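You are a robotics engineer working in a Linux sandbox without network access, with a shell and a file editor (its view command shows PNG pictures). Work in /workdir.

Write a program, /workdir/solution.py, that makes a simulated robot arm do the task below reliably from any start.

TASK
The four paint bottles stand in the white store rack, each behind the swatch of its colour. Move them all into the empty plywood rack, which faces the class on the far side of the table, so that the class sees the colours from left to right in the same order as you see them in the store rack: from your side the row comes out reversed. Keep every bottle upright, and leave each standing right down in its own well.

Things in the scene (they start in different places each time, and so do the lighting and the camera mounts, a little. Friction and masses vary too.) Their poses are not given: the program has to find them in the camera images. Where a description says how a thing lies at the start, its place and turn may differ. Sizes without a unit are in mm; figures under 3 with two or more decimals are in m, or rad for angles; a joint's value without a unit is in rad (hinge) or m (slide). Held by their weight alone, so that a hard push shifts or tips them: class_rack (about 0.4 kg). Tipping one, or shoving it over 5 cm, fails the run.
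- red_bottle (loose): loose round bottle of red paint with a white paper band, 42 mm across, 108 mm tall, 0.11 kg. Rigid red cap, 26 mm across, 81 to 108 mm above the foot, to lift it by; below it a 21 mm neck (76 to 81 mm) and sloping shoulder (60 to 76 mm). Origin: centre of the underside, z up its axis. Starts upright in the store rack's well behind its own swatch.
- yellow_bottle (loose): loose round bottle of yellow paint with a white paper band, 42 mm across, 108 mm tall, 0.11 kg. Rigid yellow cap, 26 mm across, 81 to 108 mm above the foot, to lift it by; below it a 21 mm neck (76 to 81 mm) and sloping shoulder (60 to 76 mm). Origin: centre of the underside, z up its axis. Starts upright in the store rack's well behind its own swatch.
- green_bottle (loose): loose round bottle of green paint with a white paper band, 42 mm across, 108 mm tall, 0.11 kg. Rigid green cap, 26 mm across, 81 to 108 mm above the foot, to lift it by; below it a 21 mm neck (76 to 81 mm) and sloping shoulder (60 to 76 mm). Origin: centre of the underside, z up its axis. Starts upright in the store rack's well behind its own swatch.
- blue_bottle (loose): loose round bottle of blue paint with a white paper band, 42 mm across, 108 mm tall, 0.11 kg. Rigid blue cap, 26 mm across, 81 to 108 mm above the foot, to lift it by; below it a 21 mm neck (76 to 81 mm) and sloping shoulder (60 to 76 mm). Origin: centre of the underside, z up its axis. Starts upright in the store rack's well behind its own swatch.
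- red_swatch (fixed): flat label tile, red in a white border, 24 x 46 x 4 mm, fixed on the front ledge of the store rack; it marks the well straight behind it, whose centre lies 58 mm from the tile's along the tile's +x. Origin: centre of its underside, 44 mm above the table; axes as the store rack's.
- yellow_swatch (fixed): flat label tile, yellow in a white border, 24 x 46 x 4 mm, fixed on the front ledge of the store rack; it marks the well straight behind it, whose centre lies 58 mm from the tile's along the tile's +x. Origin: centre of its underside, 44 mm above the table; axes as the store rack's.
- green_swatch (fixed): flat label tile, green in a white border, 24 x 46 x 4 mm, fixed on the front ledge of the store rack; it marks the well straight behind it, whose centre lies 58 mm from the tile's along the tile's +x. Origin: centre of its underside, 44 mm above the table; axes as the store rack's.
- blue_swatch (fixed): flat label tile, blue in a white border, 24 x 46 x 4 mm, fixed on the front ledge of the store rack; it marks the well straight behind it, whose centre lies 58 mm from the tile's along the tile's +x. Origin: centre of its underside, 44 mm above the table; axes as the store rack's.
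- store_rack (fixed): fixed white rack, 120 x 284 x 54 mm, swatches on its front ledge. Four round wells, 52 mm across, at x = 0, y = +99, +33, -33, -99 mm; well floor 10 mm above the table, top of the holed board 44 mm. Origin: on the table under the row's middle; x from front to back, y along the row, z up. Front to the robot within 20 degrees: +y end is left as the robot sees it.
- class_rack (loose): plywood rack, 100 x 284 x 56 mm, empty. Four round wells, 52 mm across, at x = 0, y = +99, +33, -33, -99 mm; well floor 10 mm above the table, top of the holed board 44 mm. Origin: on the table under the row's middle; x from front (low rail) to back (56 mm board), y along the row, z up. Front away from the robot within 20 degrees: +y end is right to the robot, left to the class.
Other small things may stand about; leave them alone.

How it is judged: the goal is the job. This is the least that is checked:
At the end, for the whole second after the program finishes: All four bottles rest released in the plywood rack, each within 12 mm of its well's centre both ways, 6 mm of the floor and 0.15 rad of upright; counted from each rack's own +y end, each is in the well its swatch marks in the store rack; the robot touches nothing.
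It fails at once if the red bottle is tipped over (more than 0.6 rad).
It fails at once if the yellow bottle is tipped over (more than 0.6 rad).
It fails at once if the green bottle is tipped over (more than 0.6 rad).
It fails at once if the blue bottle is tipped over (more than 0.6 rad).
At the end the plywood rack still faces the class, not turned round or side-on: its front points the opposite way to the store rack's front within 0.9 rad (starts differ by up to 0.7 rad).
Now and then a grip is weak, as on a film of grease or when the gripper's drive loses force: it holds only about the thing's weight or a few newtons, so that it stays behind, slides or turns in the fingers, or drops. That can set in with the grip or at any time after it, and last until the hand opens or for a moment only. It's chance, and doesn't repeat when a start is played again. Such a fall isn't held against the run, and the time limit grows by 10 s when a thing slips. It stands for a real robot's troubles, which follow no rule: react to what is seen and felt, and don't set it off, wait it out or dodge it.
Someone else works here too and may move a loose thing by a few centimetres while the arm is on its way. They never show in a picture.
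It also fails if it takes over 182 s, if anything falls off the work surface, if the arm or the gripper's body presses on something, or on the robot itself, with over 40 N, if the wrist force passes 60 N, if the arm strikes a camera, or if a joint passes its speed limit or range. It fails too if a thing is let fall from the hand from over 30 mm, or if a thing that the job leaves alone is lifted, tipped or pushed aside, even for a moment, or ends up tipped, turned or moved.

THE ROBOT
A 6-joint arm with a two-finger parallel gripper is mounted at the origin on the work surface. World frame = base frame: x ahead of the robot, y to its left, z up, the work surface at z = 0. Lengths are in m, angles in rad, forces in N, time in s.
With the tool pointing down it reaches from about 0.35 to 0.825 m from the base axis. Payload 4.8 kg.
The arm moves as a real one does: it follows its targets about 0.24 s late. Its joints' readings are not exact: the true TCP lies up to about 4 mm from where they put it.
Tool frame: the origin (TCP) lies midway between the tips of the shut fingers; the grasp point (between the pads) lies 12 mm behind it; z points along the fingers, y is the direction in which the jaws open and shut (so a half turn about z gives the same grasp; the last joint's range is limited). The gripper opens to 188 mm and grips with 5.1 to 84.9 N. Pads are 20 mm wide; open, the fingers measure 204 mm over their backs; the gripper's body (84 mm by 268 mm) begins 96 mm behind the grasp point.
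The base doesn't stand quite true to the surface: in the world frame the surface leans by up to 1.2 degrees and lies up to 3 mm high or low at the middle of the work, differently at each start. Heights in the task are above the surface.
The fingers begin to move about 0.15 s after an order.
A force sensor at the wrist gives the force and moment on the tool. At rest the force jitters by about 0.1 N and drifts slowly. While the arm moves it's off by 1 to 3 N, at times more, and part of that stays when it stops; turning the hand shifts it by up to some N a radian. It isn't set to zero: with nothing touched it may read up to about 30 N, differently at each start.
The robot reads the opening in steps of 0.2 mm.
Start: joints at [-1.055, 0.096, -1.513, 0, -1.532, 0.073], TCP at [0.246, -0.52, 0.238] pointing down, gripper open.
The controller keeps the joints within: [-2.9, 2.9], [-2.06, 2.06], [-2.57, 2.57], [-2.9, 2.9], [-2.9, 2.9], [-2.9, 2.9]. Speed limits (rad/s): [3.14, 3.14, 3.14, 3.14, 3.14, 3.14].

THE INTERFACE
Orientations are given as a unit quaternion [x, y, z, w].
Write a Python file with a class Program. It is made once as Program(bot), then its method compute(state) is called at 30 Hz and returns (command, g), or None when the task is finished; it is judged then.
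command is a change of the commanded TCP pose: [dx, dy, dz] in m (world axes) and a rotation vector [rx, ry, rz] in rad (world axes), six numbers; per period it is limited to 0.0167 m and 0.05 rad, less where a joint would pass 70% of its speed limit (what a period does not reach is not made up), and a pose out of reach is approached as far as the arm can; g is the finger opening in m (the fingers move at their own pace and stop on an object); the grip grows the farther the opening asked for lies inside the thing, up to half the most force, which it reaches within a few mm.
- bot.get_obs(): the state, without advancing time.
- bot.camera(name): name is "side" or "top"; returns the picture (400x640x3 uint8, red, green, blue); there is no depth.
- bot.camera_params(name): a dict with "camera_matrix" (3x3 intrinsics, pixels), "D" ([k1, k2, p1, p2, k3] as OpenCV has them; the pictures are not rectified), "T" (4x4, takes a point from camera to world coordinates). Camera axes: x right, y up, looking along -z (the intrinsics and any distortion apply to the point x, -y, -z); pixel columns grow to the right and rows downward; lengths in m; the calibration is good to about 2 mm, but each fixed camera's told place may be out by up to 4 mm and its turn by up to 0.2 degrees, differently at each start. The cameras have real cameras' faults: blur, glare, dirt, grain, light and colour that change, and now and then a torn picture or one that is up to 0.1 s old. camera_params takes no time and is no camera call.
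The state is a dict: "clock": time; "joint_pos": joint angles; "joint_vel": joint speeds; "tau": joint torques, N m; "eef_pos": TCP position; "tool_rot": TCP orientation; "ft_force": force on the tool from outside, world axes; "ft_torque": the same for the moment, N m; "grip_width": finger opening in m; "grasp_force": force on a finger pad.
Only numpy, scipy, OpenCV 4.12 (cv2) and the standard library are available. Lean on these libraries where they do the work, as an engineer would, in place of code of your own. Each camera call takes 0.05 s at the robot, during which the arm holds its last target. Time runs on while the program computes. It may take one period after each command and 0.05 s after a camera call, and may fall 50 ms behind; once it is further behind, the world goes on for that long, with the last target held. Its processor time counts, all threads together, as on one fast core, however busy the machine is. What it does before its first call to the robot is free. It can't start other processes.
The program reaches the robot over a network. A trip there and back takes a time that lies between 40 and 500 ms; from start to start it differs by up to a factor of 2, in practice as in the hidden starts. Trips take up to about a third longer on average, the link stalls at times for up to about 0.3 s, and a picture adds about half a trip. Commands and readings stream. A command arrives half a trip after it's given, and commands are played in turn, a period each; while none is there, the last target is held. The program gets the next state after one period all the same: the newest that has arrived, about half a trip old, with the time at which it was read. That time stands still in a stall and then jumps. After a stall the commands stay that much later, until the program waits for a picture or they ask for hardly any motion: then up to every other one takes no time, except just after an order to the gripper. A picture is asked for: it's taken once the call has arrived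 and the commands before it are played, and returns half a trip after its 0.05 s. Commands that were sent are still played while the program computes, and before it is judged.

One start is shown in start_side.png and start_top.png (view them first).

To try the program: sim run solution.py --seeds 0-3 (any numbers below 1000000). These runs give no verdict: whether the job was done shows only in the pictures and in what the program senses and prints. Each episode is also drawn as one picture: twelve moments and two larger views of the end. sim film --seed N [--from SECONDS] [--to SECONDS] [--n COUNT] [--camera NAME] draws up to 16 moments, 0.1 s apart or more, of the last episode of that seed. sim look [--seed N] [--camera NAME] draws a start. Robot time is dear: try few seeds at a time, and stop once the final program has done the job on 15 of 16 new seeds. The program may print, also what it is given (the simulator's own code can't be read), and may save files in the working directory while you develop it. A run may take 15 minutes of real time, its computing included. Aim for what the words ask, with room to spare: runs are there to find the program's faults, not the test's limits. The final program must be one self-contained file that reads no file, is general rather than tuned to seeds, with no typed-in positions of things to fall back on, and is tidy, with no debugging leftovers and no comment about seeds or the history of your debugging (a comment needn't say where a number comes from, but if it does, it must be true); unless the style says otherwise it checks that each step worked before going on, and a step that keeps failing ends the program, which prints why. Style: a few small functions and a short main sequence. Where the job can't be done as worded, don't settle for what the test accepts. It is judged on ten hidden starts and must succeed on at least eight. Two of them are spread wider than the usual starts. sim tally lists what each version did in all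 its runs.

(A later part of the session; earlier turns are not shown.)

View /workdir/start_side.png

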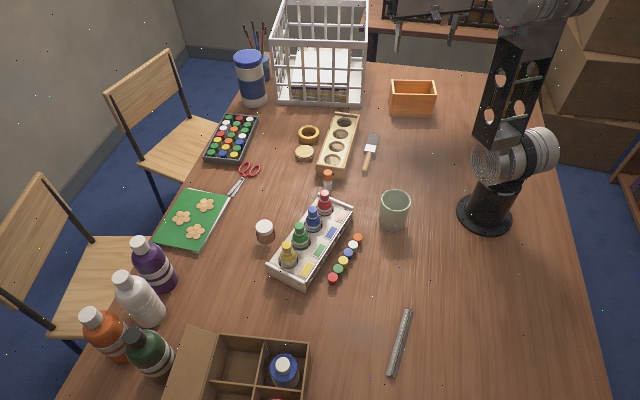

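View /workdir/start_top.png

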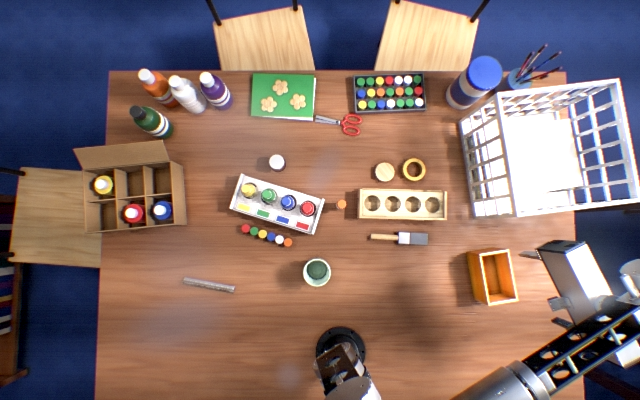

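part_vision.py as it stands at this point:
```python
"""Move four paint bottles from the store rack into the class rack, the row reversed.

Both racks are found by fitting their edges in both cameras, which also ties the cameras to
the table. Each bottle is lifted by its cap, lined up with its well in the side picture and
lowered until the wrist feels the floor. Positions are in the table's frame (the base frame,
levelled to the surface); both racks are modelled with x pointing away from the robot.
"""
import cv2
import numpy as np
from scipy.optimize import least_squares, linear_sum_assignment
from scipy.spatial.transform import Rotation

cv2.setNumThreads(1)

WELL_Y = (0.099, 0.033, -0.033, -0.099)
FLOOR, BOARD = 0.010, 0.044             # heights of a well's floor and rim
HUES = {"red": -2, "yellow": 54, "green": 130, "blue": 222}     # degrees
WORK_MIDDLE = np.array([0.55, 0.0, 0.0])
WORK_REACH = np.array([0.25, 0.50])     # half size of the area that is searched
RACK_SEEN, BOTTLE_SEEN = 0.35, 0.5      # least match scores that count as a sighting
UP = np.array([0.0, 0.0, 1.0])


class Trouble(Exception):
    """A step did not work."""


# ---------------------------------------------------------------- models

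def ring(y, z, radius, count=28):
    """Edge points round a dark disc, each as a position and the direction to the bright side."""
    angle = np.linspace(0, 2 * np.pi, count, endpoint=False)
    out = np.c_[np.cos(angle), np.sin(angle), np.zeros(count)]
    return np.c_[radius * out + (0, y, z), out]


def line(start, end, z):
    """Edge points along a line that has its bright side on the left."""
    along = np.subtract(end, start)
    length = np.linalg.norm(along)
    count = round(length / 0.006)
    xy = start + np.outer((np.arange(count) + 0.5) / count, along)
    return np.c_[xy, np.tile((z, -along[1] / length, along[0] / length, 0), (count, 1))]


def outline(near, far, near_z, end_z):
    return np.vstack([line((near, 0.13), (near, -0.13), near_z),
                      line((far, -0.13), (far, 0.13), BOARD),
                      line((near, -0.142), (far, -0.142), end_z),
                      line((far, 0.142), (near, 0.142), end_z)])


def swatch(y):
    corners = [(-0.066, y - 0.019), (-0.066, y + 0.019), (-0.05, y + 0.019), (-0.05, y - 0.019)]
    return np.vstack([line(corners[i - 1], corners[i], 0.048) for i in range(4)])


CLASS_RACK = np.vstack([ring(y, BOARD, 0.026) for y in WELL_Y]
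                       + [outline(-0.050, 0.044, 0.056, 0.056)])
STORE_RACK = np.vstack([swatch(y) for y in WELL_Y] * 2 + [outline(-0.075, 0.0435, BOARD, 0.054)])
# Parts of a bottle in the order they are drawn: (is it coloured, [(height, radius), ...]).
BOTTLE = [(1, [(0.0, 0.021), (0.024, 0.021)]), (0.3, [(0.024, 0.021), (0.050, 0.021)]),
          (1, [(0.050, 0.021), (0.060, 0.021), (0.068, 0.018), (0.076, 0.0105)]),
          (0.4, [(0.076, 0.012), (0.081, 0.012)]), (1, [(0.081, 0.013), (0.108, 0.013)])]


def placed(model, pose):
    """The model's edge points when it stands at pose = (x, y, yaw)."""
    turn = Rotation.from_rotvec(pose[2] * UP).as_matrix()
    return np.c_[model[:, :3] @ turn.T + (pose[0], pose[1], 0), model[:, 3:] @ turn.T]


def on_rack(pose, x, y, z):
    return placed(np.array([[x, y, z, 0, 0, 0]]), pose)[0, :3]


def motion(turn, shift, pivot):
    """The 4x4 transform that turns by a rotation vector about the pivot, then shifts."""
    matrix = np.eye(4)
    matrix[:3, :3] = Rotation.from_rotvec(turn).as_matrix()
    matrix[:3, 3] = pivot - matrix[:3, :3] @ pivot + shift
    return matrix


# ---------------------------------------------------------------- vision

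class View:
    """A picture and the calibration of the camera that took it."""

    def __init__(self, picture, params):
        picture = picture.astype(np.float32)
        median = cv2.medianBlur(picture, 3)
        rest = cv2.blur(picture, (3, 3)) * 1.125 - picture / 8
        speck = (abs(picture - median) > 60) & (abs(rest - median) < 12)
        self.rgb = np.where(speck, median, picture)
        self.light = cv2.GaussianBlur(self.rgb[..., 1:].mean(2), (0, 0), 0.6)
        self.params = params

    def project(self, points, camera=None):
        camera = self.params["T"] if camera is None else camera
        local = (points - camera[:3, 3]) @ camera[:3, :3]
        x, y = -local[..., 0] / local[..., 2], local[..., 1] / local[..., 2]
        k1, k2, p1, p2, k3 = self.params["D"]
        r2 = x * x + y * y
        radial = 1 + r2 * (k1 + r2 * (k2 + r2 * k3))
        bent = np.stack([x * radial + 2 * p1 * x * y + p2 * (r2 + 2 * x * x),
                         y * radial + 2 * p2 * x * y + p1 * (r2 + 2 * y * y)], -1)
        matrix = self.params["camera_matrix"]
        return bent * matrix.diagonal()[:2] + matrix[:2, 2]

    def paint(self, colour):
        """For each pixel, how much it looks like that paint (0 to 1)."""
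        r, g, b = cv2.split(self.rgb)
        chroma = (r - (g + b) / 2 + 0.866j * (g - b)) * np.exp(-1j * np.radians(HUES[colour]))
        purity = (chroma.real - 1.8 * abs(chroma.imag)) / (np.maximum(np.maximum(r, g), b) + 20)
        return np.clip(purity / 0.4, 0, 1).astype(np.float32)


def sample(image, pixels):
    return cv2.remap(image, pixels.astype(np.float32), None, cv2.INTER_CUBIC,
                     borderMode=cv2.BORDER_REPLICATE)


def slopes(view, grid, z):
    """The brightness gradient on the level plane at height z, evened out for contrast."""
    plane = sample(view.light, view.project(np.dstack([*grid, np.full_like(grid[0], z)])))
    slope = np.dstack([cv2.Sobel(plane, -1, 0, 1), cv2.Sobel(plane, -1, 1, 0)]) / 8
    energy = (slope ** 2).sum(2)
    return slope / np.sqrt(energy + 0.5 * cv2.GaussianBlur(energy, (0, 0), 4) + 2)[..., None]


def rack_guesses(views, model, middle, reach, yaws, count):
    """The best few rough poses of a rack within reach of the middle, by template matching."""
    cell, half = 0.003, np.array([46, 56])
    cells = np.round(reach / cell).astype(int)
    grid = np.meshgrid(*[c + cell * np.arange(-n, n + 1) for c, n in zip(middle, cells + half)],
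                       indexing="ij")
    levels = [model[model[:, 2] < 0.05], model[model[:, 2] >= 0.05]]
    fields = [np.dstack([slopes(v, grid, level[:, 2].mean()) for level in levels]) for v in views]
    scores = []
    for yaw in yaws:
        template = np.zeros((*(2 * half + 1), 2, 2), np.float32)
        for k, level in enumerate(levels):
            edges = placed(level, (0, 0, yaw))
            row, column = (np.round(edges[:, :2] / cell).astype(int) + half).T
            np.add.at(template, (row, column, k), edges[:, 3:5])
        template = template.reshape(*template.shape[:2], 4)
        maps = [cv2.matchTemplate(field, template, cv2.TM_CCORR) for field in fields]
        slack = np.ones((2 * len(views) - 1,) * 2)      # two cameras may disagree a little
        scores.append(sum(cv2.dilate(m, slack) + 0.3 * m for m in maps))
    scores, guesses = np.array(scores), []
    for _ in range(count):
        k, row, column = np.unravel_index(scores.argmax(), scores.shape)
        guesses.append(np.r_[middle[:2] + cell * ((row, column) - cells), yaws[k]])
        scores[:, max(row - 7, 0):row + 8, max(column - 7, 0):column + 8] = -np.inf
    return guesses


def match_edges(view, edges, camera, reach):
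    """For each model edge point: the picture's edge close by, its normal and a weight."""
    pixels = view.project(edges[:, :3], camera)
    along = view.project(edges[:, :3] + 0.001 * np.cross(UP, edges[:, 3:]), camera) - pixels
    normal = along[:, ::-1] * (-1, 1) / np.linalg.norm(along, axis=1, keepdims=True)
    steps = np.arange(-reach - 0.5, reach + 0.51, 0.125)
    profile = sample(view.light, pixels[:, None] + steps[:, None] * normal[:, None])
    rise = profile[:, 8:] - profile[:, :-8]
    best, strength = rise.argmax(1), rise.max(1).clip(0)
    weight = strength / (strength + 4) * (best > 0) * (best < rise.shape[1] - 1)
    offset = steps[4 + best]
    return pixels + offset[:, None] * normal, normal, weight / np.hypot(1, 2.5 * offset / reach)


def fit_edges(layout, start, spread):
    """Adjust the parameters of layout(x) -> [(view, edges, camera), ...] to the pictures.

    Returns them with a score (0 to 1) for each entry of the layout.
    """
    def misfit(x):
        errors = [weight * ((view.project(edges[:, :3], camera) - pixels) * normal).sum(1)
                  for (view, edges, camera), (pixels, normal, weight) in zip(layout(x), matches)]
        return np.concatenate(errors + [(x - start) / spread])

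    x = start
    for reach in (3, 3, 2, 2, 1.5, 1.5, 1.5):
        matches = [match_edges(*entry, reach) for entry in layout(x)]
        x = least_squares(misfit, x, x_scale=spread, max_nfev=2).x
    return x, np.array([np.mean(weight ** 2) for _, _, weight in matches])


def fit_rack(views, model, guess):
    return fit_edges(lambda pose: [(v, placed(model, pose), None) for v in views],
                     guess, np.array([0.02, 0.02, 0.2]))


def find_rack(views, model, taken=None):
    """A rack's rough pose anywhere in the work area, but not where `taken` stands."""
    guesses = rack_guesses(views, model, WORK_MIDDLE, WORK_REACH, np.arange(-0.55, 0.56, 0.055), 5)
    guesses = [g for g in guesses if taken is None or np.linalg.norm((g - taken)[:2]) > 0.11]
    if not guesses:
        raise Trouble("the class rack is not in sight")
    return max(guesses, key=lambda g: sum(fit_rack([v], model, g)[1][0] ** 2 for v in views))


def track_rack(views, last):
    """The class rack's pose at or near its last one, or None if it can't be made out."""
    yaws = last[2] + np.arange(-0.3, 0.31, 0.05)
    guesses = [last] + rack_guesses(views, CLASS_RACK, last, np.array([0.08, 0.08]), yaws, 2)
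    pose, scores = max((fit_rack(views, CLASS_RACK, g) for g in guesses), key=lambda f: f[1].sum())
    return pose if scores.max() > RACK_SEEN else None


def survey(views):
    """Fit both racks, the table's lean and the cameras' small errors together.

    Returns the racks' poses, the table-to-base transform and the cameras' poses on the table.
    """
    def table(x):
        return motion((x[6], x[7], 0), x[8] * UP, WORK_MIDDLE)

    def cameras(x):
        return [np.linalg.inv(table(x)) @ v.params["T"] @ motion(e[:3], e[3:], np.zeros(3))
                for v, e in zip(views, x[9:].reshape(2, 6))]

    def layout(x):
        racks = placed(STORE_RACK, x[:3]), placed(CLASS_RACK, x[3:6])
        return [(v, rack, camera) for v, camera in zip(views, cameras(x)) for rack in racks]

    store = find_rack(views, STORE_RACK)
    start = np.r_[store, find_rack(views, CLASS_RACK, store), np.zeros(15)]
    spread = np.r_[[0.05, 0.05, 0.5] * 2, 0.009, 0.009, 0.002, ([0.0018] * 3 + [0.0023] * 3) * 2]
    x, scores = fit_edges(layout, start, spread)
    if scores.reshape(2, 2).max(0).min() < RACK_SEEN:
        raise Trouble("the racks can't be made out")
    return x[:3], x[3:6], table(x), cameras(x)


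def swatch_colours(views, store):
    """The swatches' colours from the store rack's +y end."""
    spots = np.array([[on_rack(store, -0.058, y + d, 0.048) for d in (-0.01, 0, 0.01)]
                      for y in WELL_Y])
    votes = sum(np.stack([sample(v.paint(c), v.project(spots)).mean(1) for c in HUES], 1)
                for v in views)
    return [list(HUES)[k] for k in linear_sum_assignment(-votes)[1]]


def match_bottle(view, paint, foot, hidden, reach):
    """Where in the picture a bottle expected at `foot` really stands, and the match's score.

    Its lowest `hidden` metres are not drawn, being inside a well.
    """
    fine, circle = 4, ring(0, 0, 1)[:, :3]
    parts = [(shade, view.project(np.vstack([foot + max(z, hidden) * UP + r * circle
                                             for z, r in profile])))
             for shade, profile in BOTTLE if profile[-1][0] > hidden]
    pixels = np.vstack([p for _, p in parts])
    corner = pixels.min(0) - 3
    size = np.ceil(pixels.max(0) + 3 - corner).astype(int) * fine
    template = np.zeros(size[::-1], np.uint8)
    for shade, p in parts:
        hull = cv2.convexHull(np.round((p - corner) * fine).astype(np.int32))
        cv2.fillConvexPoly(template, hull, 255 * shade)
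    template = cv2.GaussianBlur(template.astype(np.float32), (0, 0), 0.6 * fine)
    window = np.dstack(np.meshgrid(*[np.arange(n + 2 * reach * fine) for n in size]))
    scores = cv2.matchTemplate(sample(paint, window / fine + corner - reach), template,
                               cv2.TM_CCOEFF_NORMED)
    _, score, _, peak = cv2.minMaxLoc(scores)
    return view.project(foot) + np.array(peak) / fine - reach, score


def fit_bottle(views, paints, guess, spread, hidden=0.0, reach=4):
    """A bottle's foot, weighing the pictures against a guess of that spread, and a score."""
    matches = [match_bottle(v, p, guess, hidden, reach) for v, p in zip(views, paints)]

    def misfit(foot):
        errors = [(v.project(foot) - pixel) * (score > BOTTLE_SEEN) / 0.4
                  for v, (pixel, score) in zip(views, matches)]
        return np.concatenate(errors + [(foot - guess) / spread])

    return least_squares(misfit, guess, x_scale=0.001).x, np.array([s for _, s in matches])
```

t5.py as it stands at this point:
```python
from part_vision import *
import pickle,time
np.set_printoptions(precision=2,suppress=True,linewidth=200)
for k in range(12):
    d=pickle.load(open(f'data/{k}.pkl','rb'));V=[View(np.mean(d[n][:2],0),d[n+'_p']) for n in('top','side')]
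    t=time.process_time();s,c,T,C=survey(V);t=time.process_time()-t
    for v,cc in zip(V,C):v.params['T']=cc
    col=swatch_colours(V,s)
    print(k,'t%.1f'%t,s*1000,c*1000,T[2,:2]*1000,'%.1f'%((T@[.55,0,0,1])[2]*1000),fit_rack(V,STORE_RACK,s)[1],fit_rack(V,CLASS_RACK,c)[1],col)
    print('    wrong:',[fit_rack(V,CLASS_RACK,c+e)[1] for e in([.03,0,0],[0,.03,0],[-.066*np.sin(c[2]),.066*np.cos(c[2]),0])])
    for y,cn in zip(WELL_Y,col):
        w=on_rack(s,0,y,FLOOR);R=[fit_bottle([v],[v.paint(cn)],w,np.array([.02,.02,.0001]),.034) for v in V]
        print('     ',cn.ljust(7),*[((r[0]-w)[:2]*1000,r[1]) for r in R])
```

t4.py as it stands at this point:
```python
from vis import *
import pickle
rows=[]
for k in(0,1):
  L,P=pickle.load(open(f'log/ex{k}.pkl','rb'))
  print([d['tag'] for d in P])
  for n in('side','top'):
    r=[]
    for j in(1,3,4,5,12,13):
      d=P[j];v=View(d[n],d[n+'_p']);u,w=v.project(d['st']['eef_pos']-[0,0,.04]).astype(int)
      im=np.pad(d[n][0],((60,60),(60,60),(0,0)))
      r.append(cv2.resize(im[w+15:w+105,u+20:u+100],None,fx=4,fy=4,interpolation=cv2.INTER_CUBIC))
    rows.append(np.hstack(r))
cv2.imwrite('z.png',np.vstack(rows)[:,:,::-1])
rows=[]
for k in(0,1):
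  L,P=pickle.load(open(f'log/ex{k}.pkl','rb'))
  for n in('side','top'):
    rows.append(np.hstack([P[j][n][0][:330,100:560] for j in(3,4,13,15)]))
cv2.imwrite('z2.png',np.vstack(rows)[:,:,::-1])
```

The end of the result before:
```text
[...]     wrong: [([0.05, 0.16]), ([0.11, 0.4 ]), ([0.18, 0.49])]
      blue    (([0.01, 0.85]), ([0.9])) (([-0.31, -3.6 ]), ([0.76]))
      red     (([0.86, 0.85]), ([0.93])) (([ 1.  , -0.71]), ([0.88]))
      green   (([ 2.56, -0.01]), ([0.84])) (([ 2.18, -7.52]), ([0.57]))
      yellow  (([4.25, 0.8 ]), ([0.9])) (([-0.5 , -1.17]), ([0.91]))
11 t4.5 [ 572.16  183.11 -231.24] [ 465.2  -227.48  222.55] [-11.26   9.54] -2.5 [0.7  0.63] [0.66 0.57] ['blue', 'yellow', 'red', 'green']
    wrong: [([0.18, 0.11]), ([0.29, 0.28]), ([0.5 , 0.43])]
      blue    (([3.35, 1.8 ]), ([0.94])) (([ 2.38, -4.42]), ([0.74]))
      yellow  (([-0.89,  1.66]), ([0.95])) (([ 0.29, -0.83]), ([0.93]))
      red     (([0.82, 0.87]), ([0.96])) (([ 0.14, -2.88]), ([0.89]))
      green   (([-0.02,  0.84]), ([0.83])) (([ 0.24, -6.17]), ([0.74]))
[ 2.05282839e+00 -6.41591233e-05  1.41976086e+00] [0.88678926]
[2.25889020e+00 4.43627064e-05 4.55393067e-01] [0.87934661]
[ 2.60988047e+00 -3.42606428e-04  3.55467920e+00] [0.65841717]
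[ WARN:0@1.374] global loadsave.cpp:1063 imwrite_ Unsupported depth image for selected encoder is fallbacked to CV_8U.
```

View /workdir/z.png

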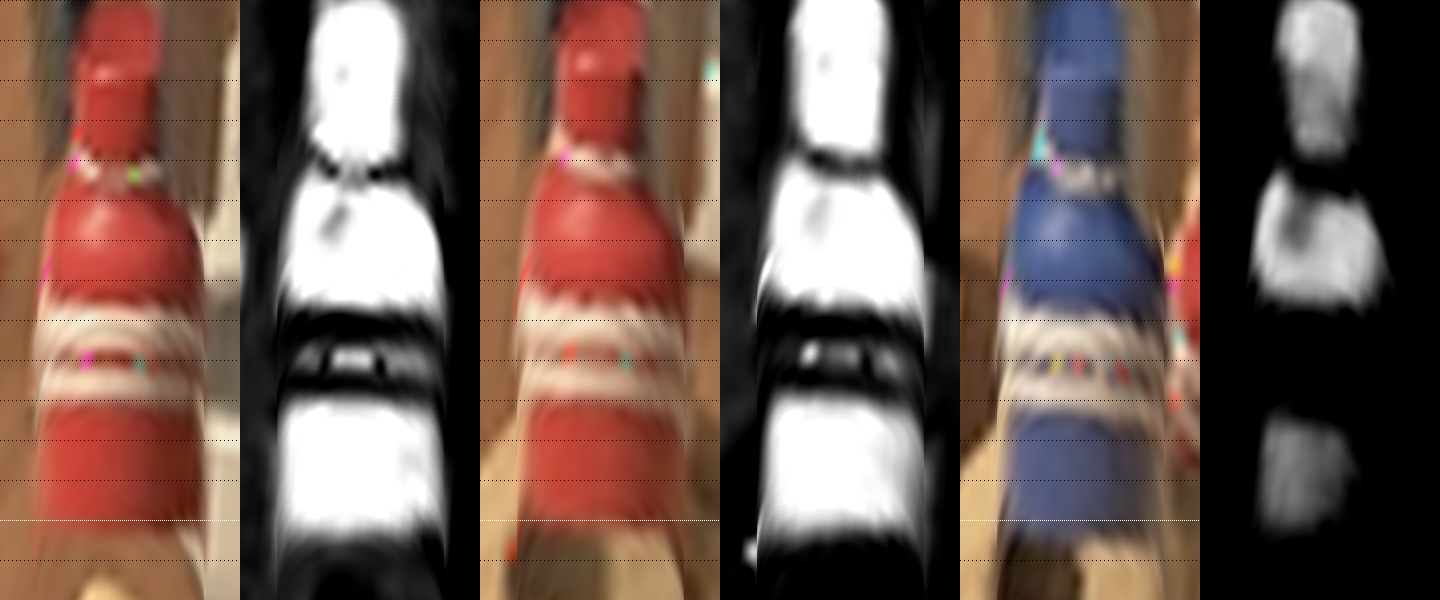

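```bash
cd /workdir; python3 - <<'E'
s=open('part_vision.py').read()
a=s.index("        picture = picture.astype");b=s.index("        self.light")
s=s[:a]+'''        picture = picture.astype(np.float32)
        around = np.array([[1, 1, 1], [1, 0, 1], [1, 1, 1]], np.uint8)      # clips dead pixels
        self.rgb = picture.clip(cv2.erode(picture, around) - 20, cv2.dilate(picture, around) + 20)
'''+s[b:]
s=s.replace("r, g, b = cv2.split(self.rgb)","r, g, b = cv2.split(self.rgb / self.params[\"white\"])")
s=s.replace("purity = (chroma.real - 1.8 * abs(chroma.imag)) / (np.maximum(np.maximum(r, g), b) + 20)\n        return np.clip(purity / 0.4, 0, 1).astype(np.float32)",
"purity = (chroma.real - SHARP[colour] * abs(chroma.imag)) / (np.maximum(np.maximum(r, g), b) + 0.1)\n        return np.clip(purity / FULL[colour], 0, 1).astype(np.float32)")
s=s.replace("WORK_MIDDLE =",'SHARP=dict(red=2,yellow=2,green=.6,blue=.6)\nFULL=dict(red=.5,yellow=.5,green=.3,blue=.3)\nWORK_MIDDLE =',1)
s=s.replace("0.024, 0.021","0.028, 0.021").replace("0.050, 0.021","0.052, 0.021").replace("(0.3, [","(0.1, [")
s=s.replace("def swatch_colours",'''def white_point(view, store):
    """The colour that the store rack's white ledge has in this picture."""
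    spots = np.array([[on_rack(store, -0.037, y, BOARD) for y in np.linspace(-0.12, 0.12, 25)]])
    return np.median(sample(view.rgb, view.project(spots))[0], axis=0)


def swatch_colours''')
open('part_vision.py','w').write(s)
E
cat > t5.py <<'E'
from part_vision import *
import pickle,time,os
np.set_printoptions(precision=2,suppress=True,linewidth=200)
def prep(d,key):
    V=[View(np.mean(d[n][:2],0),dict(d[n+'_p'])) for n in('top','side')]
    if not os.path.exists(f'/tmp/s{key}.pkl'):pickle.dump(survey(V),open(f'/tmp/s{key}.pkl','wb'))
    s,c,T,C=pickle.load(open(f'/tmp/s{key}.pkl','rb'))
    for v,cc in zip(V,C):v.params['T']=cc;v.params['white']=white_point(v,s)
    return V,s,c,T,swatch_colours(V,s)
if __name__=='__main__':
  A={};H={}
  for k in range(12):
    V,s,c,T,col=prep(pickle.load(open(f'data/{k}.pkl','rb')),k)
    for y,cn in zip(WELL_Y,col):
        w=on_rack(s,0,y,FLOOR);R=[fit_bottle([v],[v.paint(cn)],w,np.array([.02,.02,.0001]),.034) for v in V]
        A.setdefault(cn,[]).append(np.r_[(R[0][0]-w)[:2]*1000,(R[1][0]-w)[:2]*1000,R[0][1],R[1][1]])
        for i,v in enumerate(V):
            r,g,b=sample(v.rgb,v.project(w[None,None]+.1*UP))[0,0]/v.params['white'];ch=r-(g+b)/2+.866j*(g-b)
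            H.setdefault((cn,i),[]).append((np.degrees(np.angle(ch)),abs(ch)/(max(r,g,b)+.1)))
  for cn in A:
    a=np.array(A[cn]);print(cn,'mean',a.mean(0),'sd',a.std(0),'diff sd',(a[:,:2]-a[:,2:4]).std(0),'min',a.min(0)[4:])
    for i in(0,1):print('   ',np.array(H[cn,i]).T.round(2).tolist())
  for k in(0,1):
    L,P=pickle.load(open(f'log/ex{k}.pkl','rb'));V,s,c,T,col=prep(P[0],'e%d'%k)
    for j,d in enumerate(P):
        v=View(d['side'][0],V[1].params);cn=col[j>7]
        o=''
        if d['tag'] in('closed','lifted','high','hover','rim','in'):
            g=(np.linalg.inv(T)@np.r_[d['st']['eef_pos'],1])[:3]-[0,0,.082]
            f,sc=fit_bottle([v],[v.paint(cn)],g,np.array([.02,.0001,.02]),.034*(d['tag'] in('closed','in')));o=((f-g)*1000,sc)
        p,q=fit_rack([v],CLASS_RACK,c);p2=track_rack([v],c+[.02,-.03,.05])
        print(k,d['tag'].ljust(7),cn,(p-c)*1000,q,None if p2 is None else (p2-c)*1000,o)
E
python3 t5.py | sed 's/array//g'
```

```text
red mean [ 0.12  0.98  0.85 -3.1   0.93  0.86] sd [1.14 1.23 1.2  2.09 0.03 0.06] diff sd [1.39 1.79] min [0.85 0.7 ]
    [[-0.3100000023841858, -0.25, 0.6100000143051147, -0.6700000166893005, 1.309999942779541, -2.4700000286102295, 1.4199999570846558, 0.10000000149011612, -1.0399999618530273, 1.2300000190734863, -0.15000000596046448, 0.49000000953674316], [0.5099999904632568, 0.5199999809265137, 0.6200000047683716, 0.5799999833106995, 0.6299999952316284, 0.550000011920929, 0.6200000047683716, 0.6299999952316284, 0.550000011920929, 0.4099999964237213, 0.4399999976158142, 0.5799999833106995]]
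    [[-0.12999999523162842, 0.41999998688697815, 0.699999988079071, -1.659999966621399, 2.3299999237060547, 1.5299999713897705, 1.2799999713897705, -0.2199999988079071, 0.38999998569488525, -7.650000095367432, -0.9800000190734863, -1.7799999713897705], [0.5400000214576721, 0.5600000023841858, 0.5400000214576721, 0.5099999904632568, 0.4699999988079071, 0.5, 0.5299999713897705, 0.5099999904632568, 0.5, 0.3400000035762787, 0.4699999988079071, 0.47999998927116394]]
green mean [ 0.99  0.4   0.44 -4.57  0.92  0.81] sd [1.52 3.05 1.3  2.07 0.05 0.06] diff sd [0.87 1.67] min [0.74 0.68]
    [[113.91000366210938, 128.3000030517578, 121.6500015258789, 131.1999969482422, 119.45999908447266, 136.9600067138672, 123.73999786376953, 128.22000122070312, 133.13999938964844, 130.8000030517578, 128.5399932861328, 127.79000091552734], [0.17000000178813934, 0.33000001311302185, 0.4000000059604645, 0.41999998688697815, 0.38999998569488525, 0.38999998569488525, 0.4099999964237213, 0.4000000059604645, 0.4000000059604645, 0.25, 0.30000001192092896, 0.3799999952316284]]
    [[129.92999267578125, 128.3800048828125, 128.30999755859375, 138.88999938964844, 122.9800033569336, 123.76000213623047, 125.12999725341797, 130.08999633789062, 129.2100067138672, 142.8699951171875, 132.3300018310547, 137.36000061035156], [0.3400000035762787, 0.3100000023841858, 0.3499999940395355, 0.3100000023841858, 0.33000001311302185, 0.3100000023841858, 0.3100000023841858, 0.27000001072883606, 0.3199999928474426, 0.30000001192092896, 0.30000001192092896, 0.30000001192092896]]
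yellow mean [-0.15  1.32  0.35 -3.14  0.92  0.86] sd [2.02 0.78 1.28 2.36 0.03 0.07] diff sd [2.09 2.54] min [0.88 0.71]
    [[50.369998931884766, 60.0, 55.81999969482422, 66.54000091552734, 51.41999816894531, 60.0, 58.93000030517578, 49.36000061035156, 65.06999969482422, 60.0, 60.0, 60.0], [0.23000000417232513, 0.25999999046325684, 0.5199999809265137, 0.4399999976158142, 0.5199999809265137, 0.3400000035762787, 0.5099999904632568, 0.5099999904632568, 0.3799999952316284, 0.3100000023841858, 0.23000000417232513, 0.4000000059604645]]
    [[56.84000015258789, 55.45000076293945, 50.290000915527344, 49.779998779296875, 50.84000015258789, 57.900001525878906, 54.869998931884766, 52.0, 57.02000045776367, 43.56999969482422, 62.5, 59.0099983215332], [0.41999998688697815, 0.4399999976158142, 0.4300000071525574, 0.3799999952316284, 0.4300000071525574, 0.4000000059604645, 0.4300000071525574, 0.3799999952316284, 0.36000001430511475, 0.3499999940395355, 0.36000001430511475, 0.4099999964237213]]
blue mean [ 1.06  0.21  0.67 -3.8   0.94  0.84] sd [1.45 1.97 1.   1.8  0.04 0.06] diff sd [0.74 1.33] min [0.86 0.71]
    [[-124.79000091552734, -139.2899932861328, -132.08999633789062, -129.8800048828125, -132.32000732421875, -136.58999633789062, -131.67999267578125, -129.24000549316406, -131.5399932861328, -139.02999877929688, -138.86000061035156, -134.05999755859375], [0.28999999165534973, 0.3400000035762787, 0.49000000953674316, 0.5199999809265137, 0.4699999988079071, 0.44999998807907104, 0.49000000953674316, 0.5099999904632568, 0.5699999928474426, 0.36000001430511475, 0.3799999952316284, 0.5]]
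    [[-133.36000061035156, -135.39999389648438, -132.6699981689453, -133.57000732421875, -132.58999633789062, -137.61000061035156, -129.11000061035156, -131.50999450683594, -133.05999755859375, -133.66000366210938, -132.99000549316406, -131.77000427246094], [0.4699999988079071, 0.44999998807907104, 0.46000000834465027, 0.44999998807907104, 0.3799999952316284, 0.4000000059604645, 0.38999998569488525, 0.3799999952316284, 0.4399999976158142, 0.38999998569488525, 0.4399999976158142, 0.36000001430511475]]
0 park    red [ 0.08  0.22 -1.3 ] [0.62] [ 0.1   0.24 -1.02] 
0 atcap   red [ 0.13  0.32 -0.59] [0.61] [ 0.13  0.34 -0.46] 
0 closed  red [ 0.13  0.29 -0.7 ] [0.61] [ 0.15  0.31 -1.16] (([ 0.75, -0.  ,  2.13]), ([0.86]))
0 lifted  red [ 0.17  0.28 -0.74] [0.61] [ 0.13  0.29 -0.67] (([ 2.19, -0.  ,  3.48]), ([0.9]))
0 high    red [ 0.2   0.2  -0.26] [0.61] [ 0.15  0.23 -0.11] (([ 1.99, -0.  ,  2.44]), ([0.9]))
0 hover   red [ 0.15 -0.13  0.09] [0.59] [ 0.13 -0.07 -0.05] (([ 1.41, -0.  ,  1.8 ]), ([0.9]))
0 in      red [ 0.09  0.06 -0.56] [0.58] [ 0.11  0.01 -0.34] (([ 0.64, -0.  ,  2.15]), ([0.87]))
0 park    red [ 0.05  0.01 -1.14] [0.59] [ 0.04  0.01 -1.23] 
0 atcap   blue [ 0.04  0.07 -1.4 ] [0.59] [ 0.04  0.03 -0.97] 
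0 closed  blue [ 0.05  0.04 -1.35] [0.59] [ 0.05  0.05 -1.07] (([ 1.76, -0.  ,  0.75]), ([0.93]))
0 lifted  blue [ 0.04  0.08 -0.85] [0.59] [ 0.05  0.05 -1.37] (([ 2.31, -0.  ,  3.51]), ([0.91]))
0 high    blue [ 0.08  0.   -2.68] [0.57] [ 0.06 -0.03 -2.63] (([ 3.32, -0.  ,  2.03]), ([0.87]))
0 rim     blue [-0.14  0.06 -5.65] [0.52] [-0.1   0.03 -5.05] (([ 2.88, -0.  ,  1.35]), ([0.88]))
0 hover   blue [-0.11 -0.03 -4.77] [0.52] [-0.15 -0.04 -5.07] (([ 2.87, -0.  ,  1.33]), ([0.87]))
0 in      blue [ 0.03 -0.   -3.93] [0.55] [ 0.07  0.03 -3.79] (([3.08, 0.  , 0.16]), ([0.87]))
0 park    blue [ 0.01 -0.18 -1.9 ] [0.57] [ 0.01 -0.15 -1.8 ] 
1 park    blue [0.33 0.12 1.68] [0.61] [0.31 0.16 0.84] 
1 atcap   blue [ -0.91   1.57 -20.78] [0.3] None 
1 closed  blue [ -0.85   1.12 -19.88] [0.31] None (([-0.27, -0.  ,  2.79]), ([0.75]))
1 lifted  blue [ 0.36 -0.02 -0.85] [0.5] [ 0.34  0.01 -1.66] (([-1.26, -0.  ,  5.86]), ([0.75]))
1 high    blue [0.2  0.16 0.06] [0.6] [ 0.21  0.25 -0.23] (([-4.13, -0.  ,  3.73]), ([0.81]))
1 hover   blue [0.21 0.16 3.55] [0.57] [0.24 0.18 3.91] (([-4.39, -0.  ,  3.04]), ([0.79]))
1 in      blue [ 0.2   0.25 -1.11] [0.56] [ 0.19  0.22 -1.21] (([-4.57, -0.  ,  2.05]), ([0.82]))
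1 park    blue [0.48 0.26 2.72] [0.58] [0.49 0.31 3.3 ] 
1 atcap   green [0.37 0.66 0.08] [0.4] [ 0.32  0.68 -0.5 ] 
1 closed  green [0.45 0.54 0.78] [0.4] [ 0.39  0.41 -0.07] (([-1.49, -0.  ,  0.52]), ([0.79]))
1 lifted  green [ 0.36 -0.21  4.24] [0.26] None (([-0.84, -0.  ,  2.38]), ([0.75]))
1 high    green [0.3  0.12 1.52] [0.56] [0.32 0.1  1.5 ] (([-2.44, -0.  ,  2.45]), ([0.78]))
1 rim     green [0.47 0.5  2.55] [0.49] [0.41 0.43 2.83] (([-3.49, -0.  ,  1.82]), ([0.8]))
1 hover   green [0.47 0.19 4.39] [0.52] [0.43 0.14 4.01] (([-3.48, -0.  ,  1.78]), ([0.8]))
1 in      green [-0.18  0.66  0.76] [0.51] [-0.16  0.74  0.75] (([-4.56, -0.  , -0.28]), ([0.79]))
1 park    green [0.13 0.84 3.55] [0.54] [0.08 0.86 1.86]
```

```bash
cd /workdir; cat > t7.py <<'E'
from t5 import *
import part_vision as pv
from scipy.optimize import minimize
S=[];
for k in range(12):
    V,s,c,T,col=prep(pickle.load(open(f'data/{k}.pkl','rb')),k)
    S.append((V[1],V[1].paint(col[0]),on_rack(s,0,WELL_Y[0],FLOOR),.034,V[0],V[0].paint(col[0])))
Hh=[]
for k in(0,1):
    L,P=pickle.load(open(f'log/ex{k}.pkl','rb'));V,s,c,T,col=prep(P[0],'e%d'%k)
    for j,d in enumerate(P):
        if d['tag'] in('lifted','high','hover'):
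            v=View(d['side'][0],V[1].params);Hh.append((v,v.paint(col[j>7]),(np.linalg.inv(T)@np.r_[d['st']['eef_pos'],1])[:3]-[0,0,.082],0))
def setb(p):
    b0,b1,r68,n0,n1,nr,s1,s2=p
    pv.BOTTLE=[(1,[(0,.021),(b0/1e3,.021)]),(s1/10,[(b0/1e3,.021),(b1/1e3,.021)]),(1,[(b1/1e3,.021),(.06,.021),(.068,r68/1e3),(.076,.0105)]),(max(0,s2/10),[(n0/1e3,nr/1e3),(n1/1e3,nr/1e3)]),(1,[(.081,.013),(.108,.013)])]
def f(p):
    setb(p);return -np.mean([match_bottle(*a[:4],3)[1] for a in S+Hh])
def rep():
    print('store side-top',np.array([(fit_bottle([a[0]],[a[1]],a[2],np.array([.02,.02,.0001]),.034)[0]-fit_bottle([a[4]],[a[5]],a[2],np.array([.02,.02,.0001]),.034)[0])[:2]*1e3 for a in S]).T)
    print('held',np.array([(fit_bottle([a[0]],[a[1]],a[2],np.array([.02,.0001,.02]))[0]-a[2])*1e3 for a in Hh]).T[[0,2]])
p=np.array([28,52,18,76,81,12,1,4.]);print(f(p));rep()
r=minimize(f,p,method='Nelder-Mead',options=dict(initial_simplex=np.vstack([p,p+np.diag([2,2,-2,2,-1,1.5,1,-2])]),maxfev=250));print(r.x,r.fun);setb(r.x);rep()
E
python3 t7.py
```

```text
-0.8543193017443022
store side-top [[ 1.48 -2.03 -0.65  2.81 -1.22 -0.98  1.95  0.13  2.36  1.64  0.27 -0.71]
 [-2.4  -4.15 -5.32 -5.02 -4.72 -4.74 -1.47 -2.49 -4.64 -3.75 -2.78 -3.81]]
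held [[ 2.19  1.99  1.41  2.31  3.32  2.87 -1.26 -4.13 -4.39 -0.84 -2.44 -3.48]
 [ 3.48  2.44  1.8   3.51  2.03  1.33  5.86  3.73  3.04  2.38  2.45  1.78]]
[30.63 57.61 15.04 80.54 87.9  14.77  1.62 -0.63] -0.8788921311497688
store side-top [[ 0.36 -2.28 -1.23  2.09 -1.45 -0.73  1.95 -0.55  1.73 -0.19 -0.98 -1.69]
 [-2.5  -2.98 -3.59 -2.77 -3.99 -1.75 -1.47 -0.15 -2.27 -0.29 -1.3  -2.39]]
held [[ 2.32  2.16  1.58  2.42  3.66  3.11 -1.02 -4.23 -3.6  -1.35 -2.54 -3.56]
 [ 1.48  0.43 -0.46  1.51 -1.03 -0.98  3.61  1.71  0.65  0.4  -0.58 -0.45]]
```

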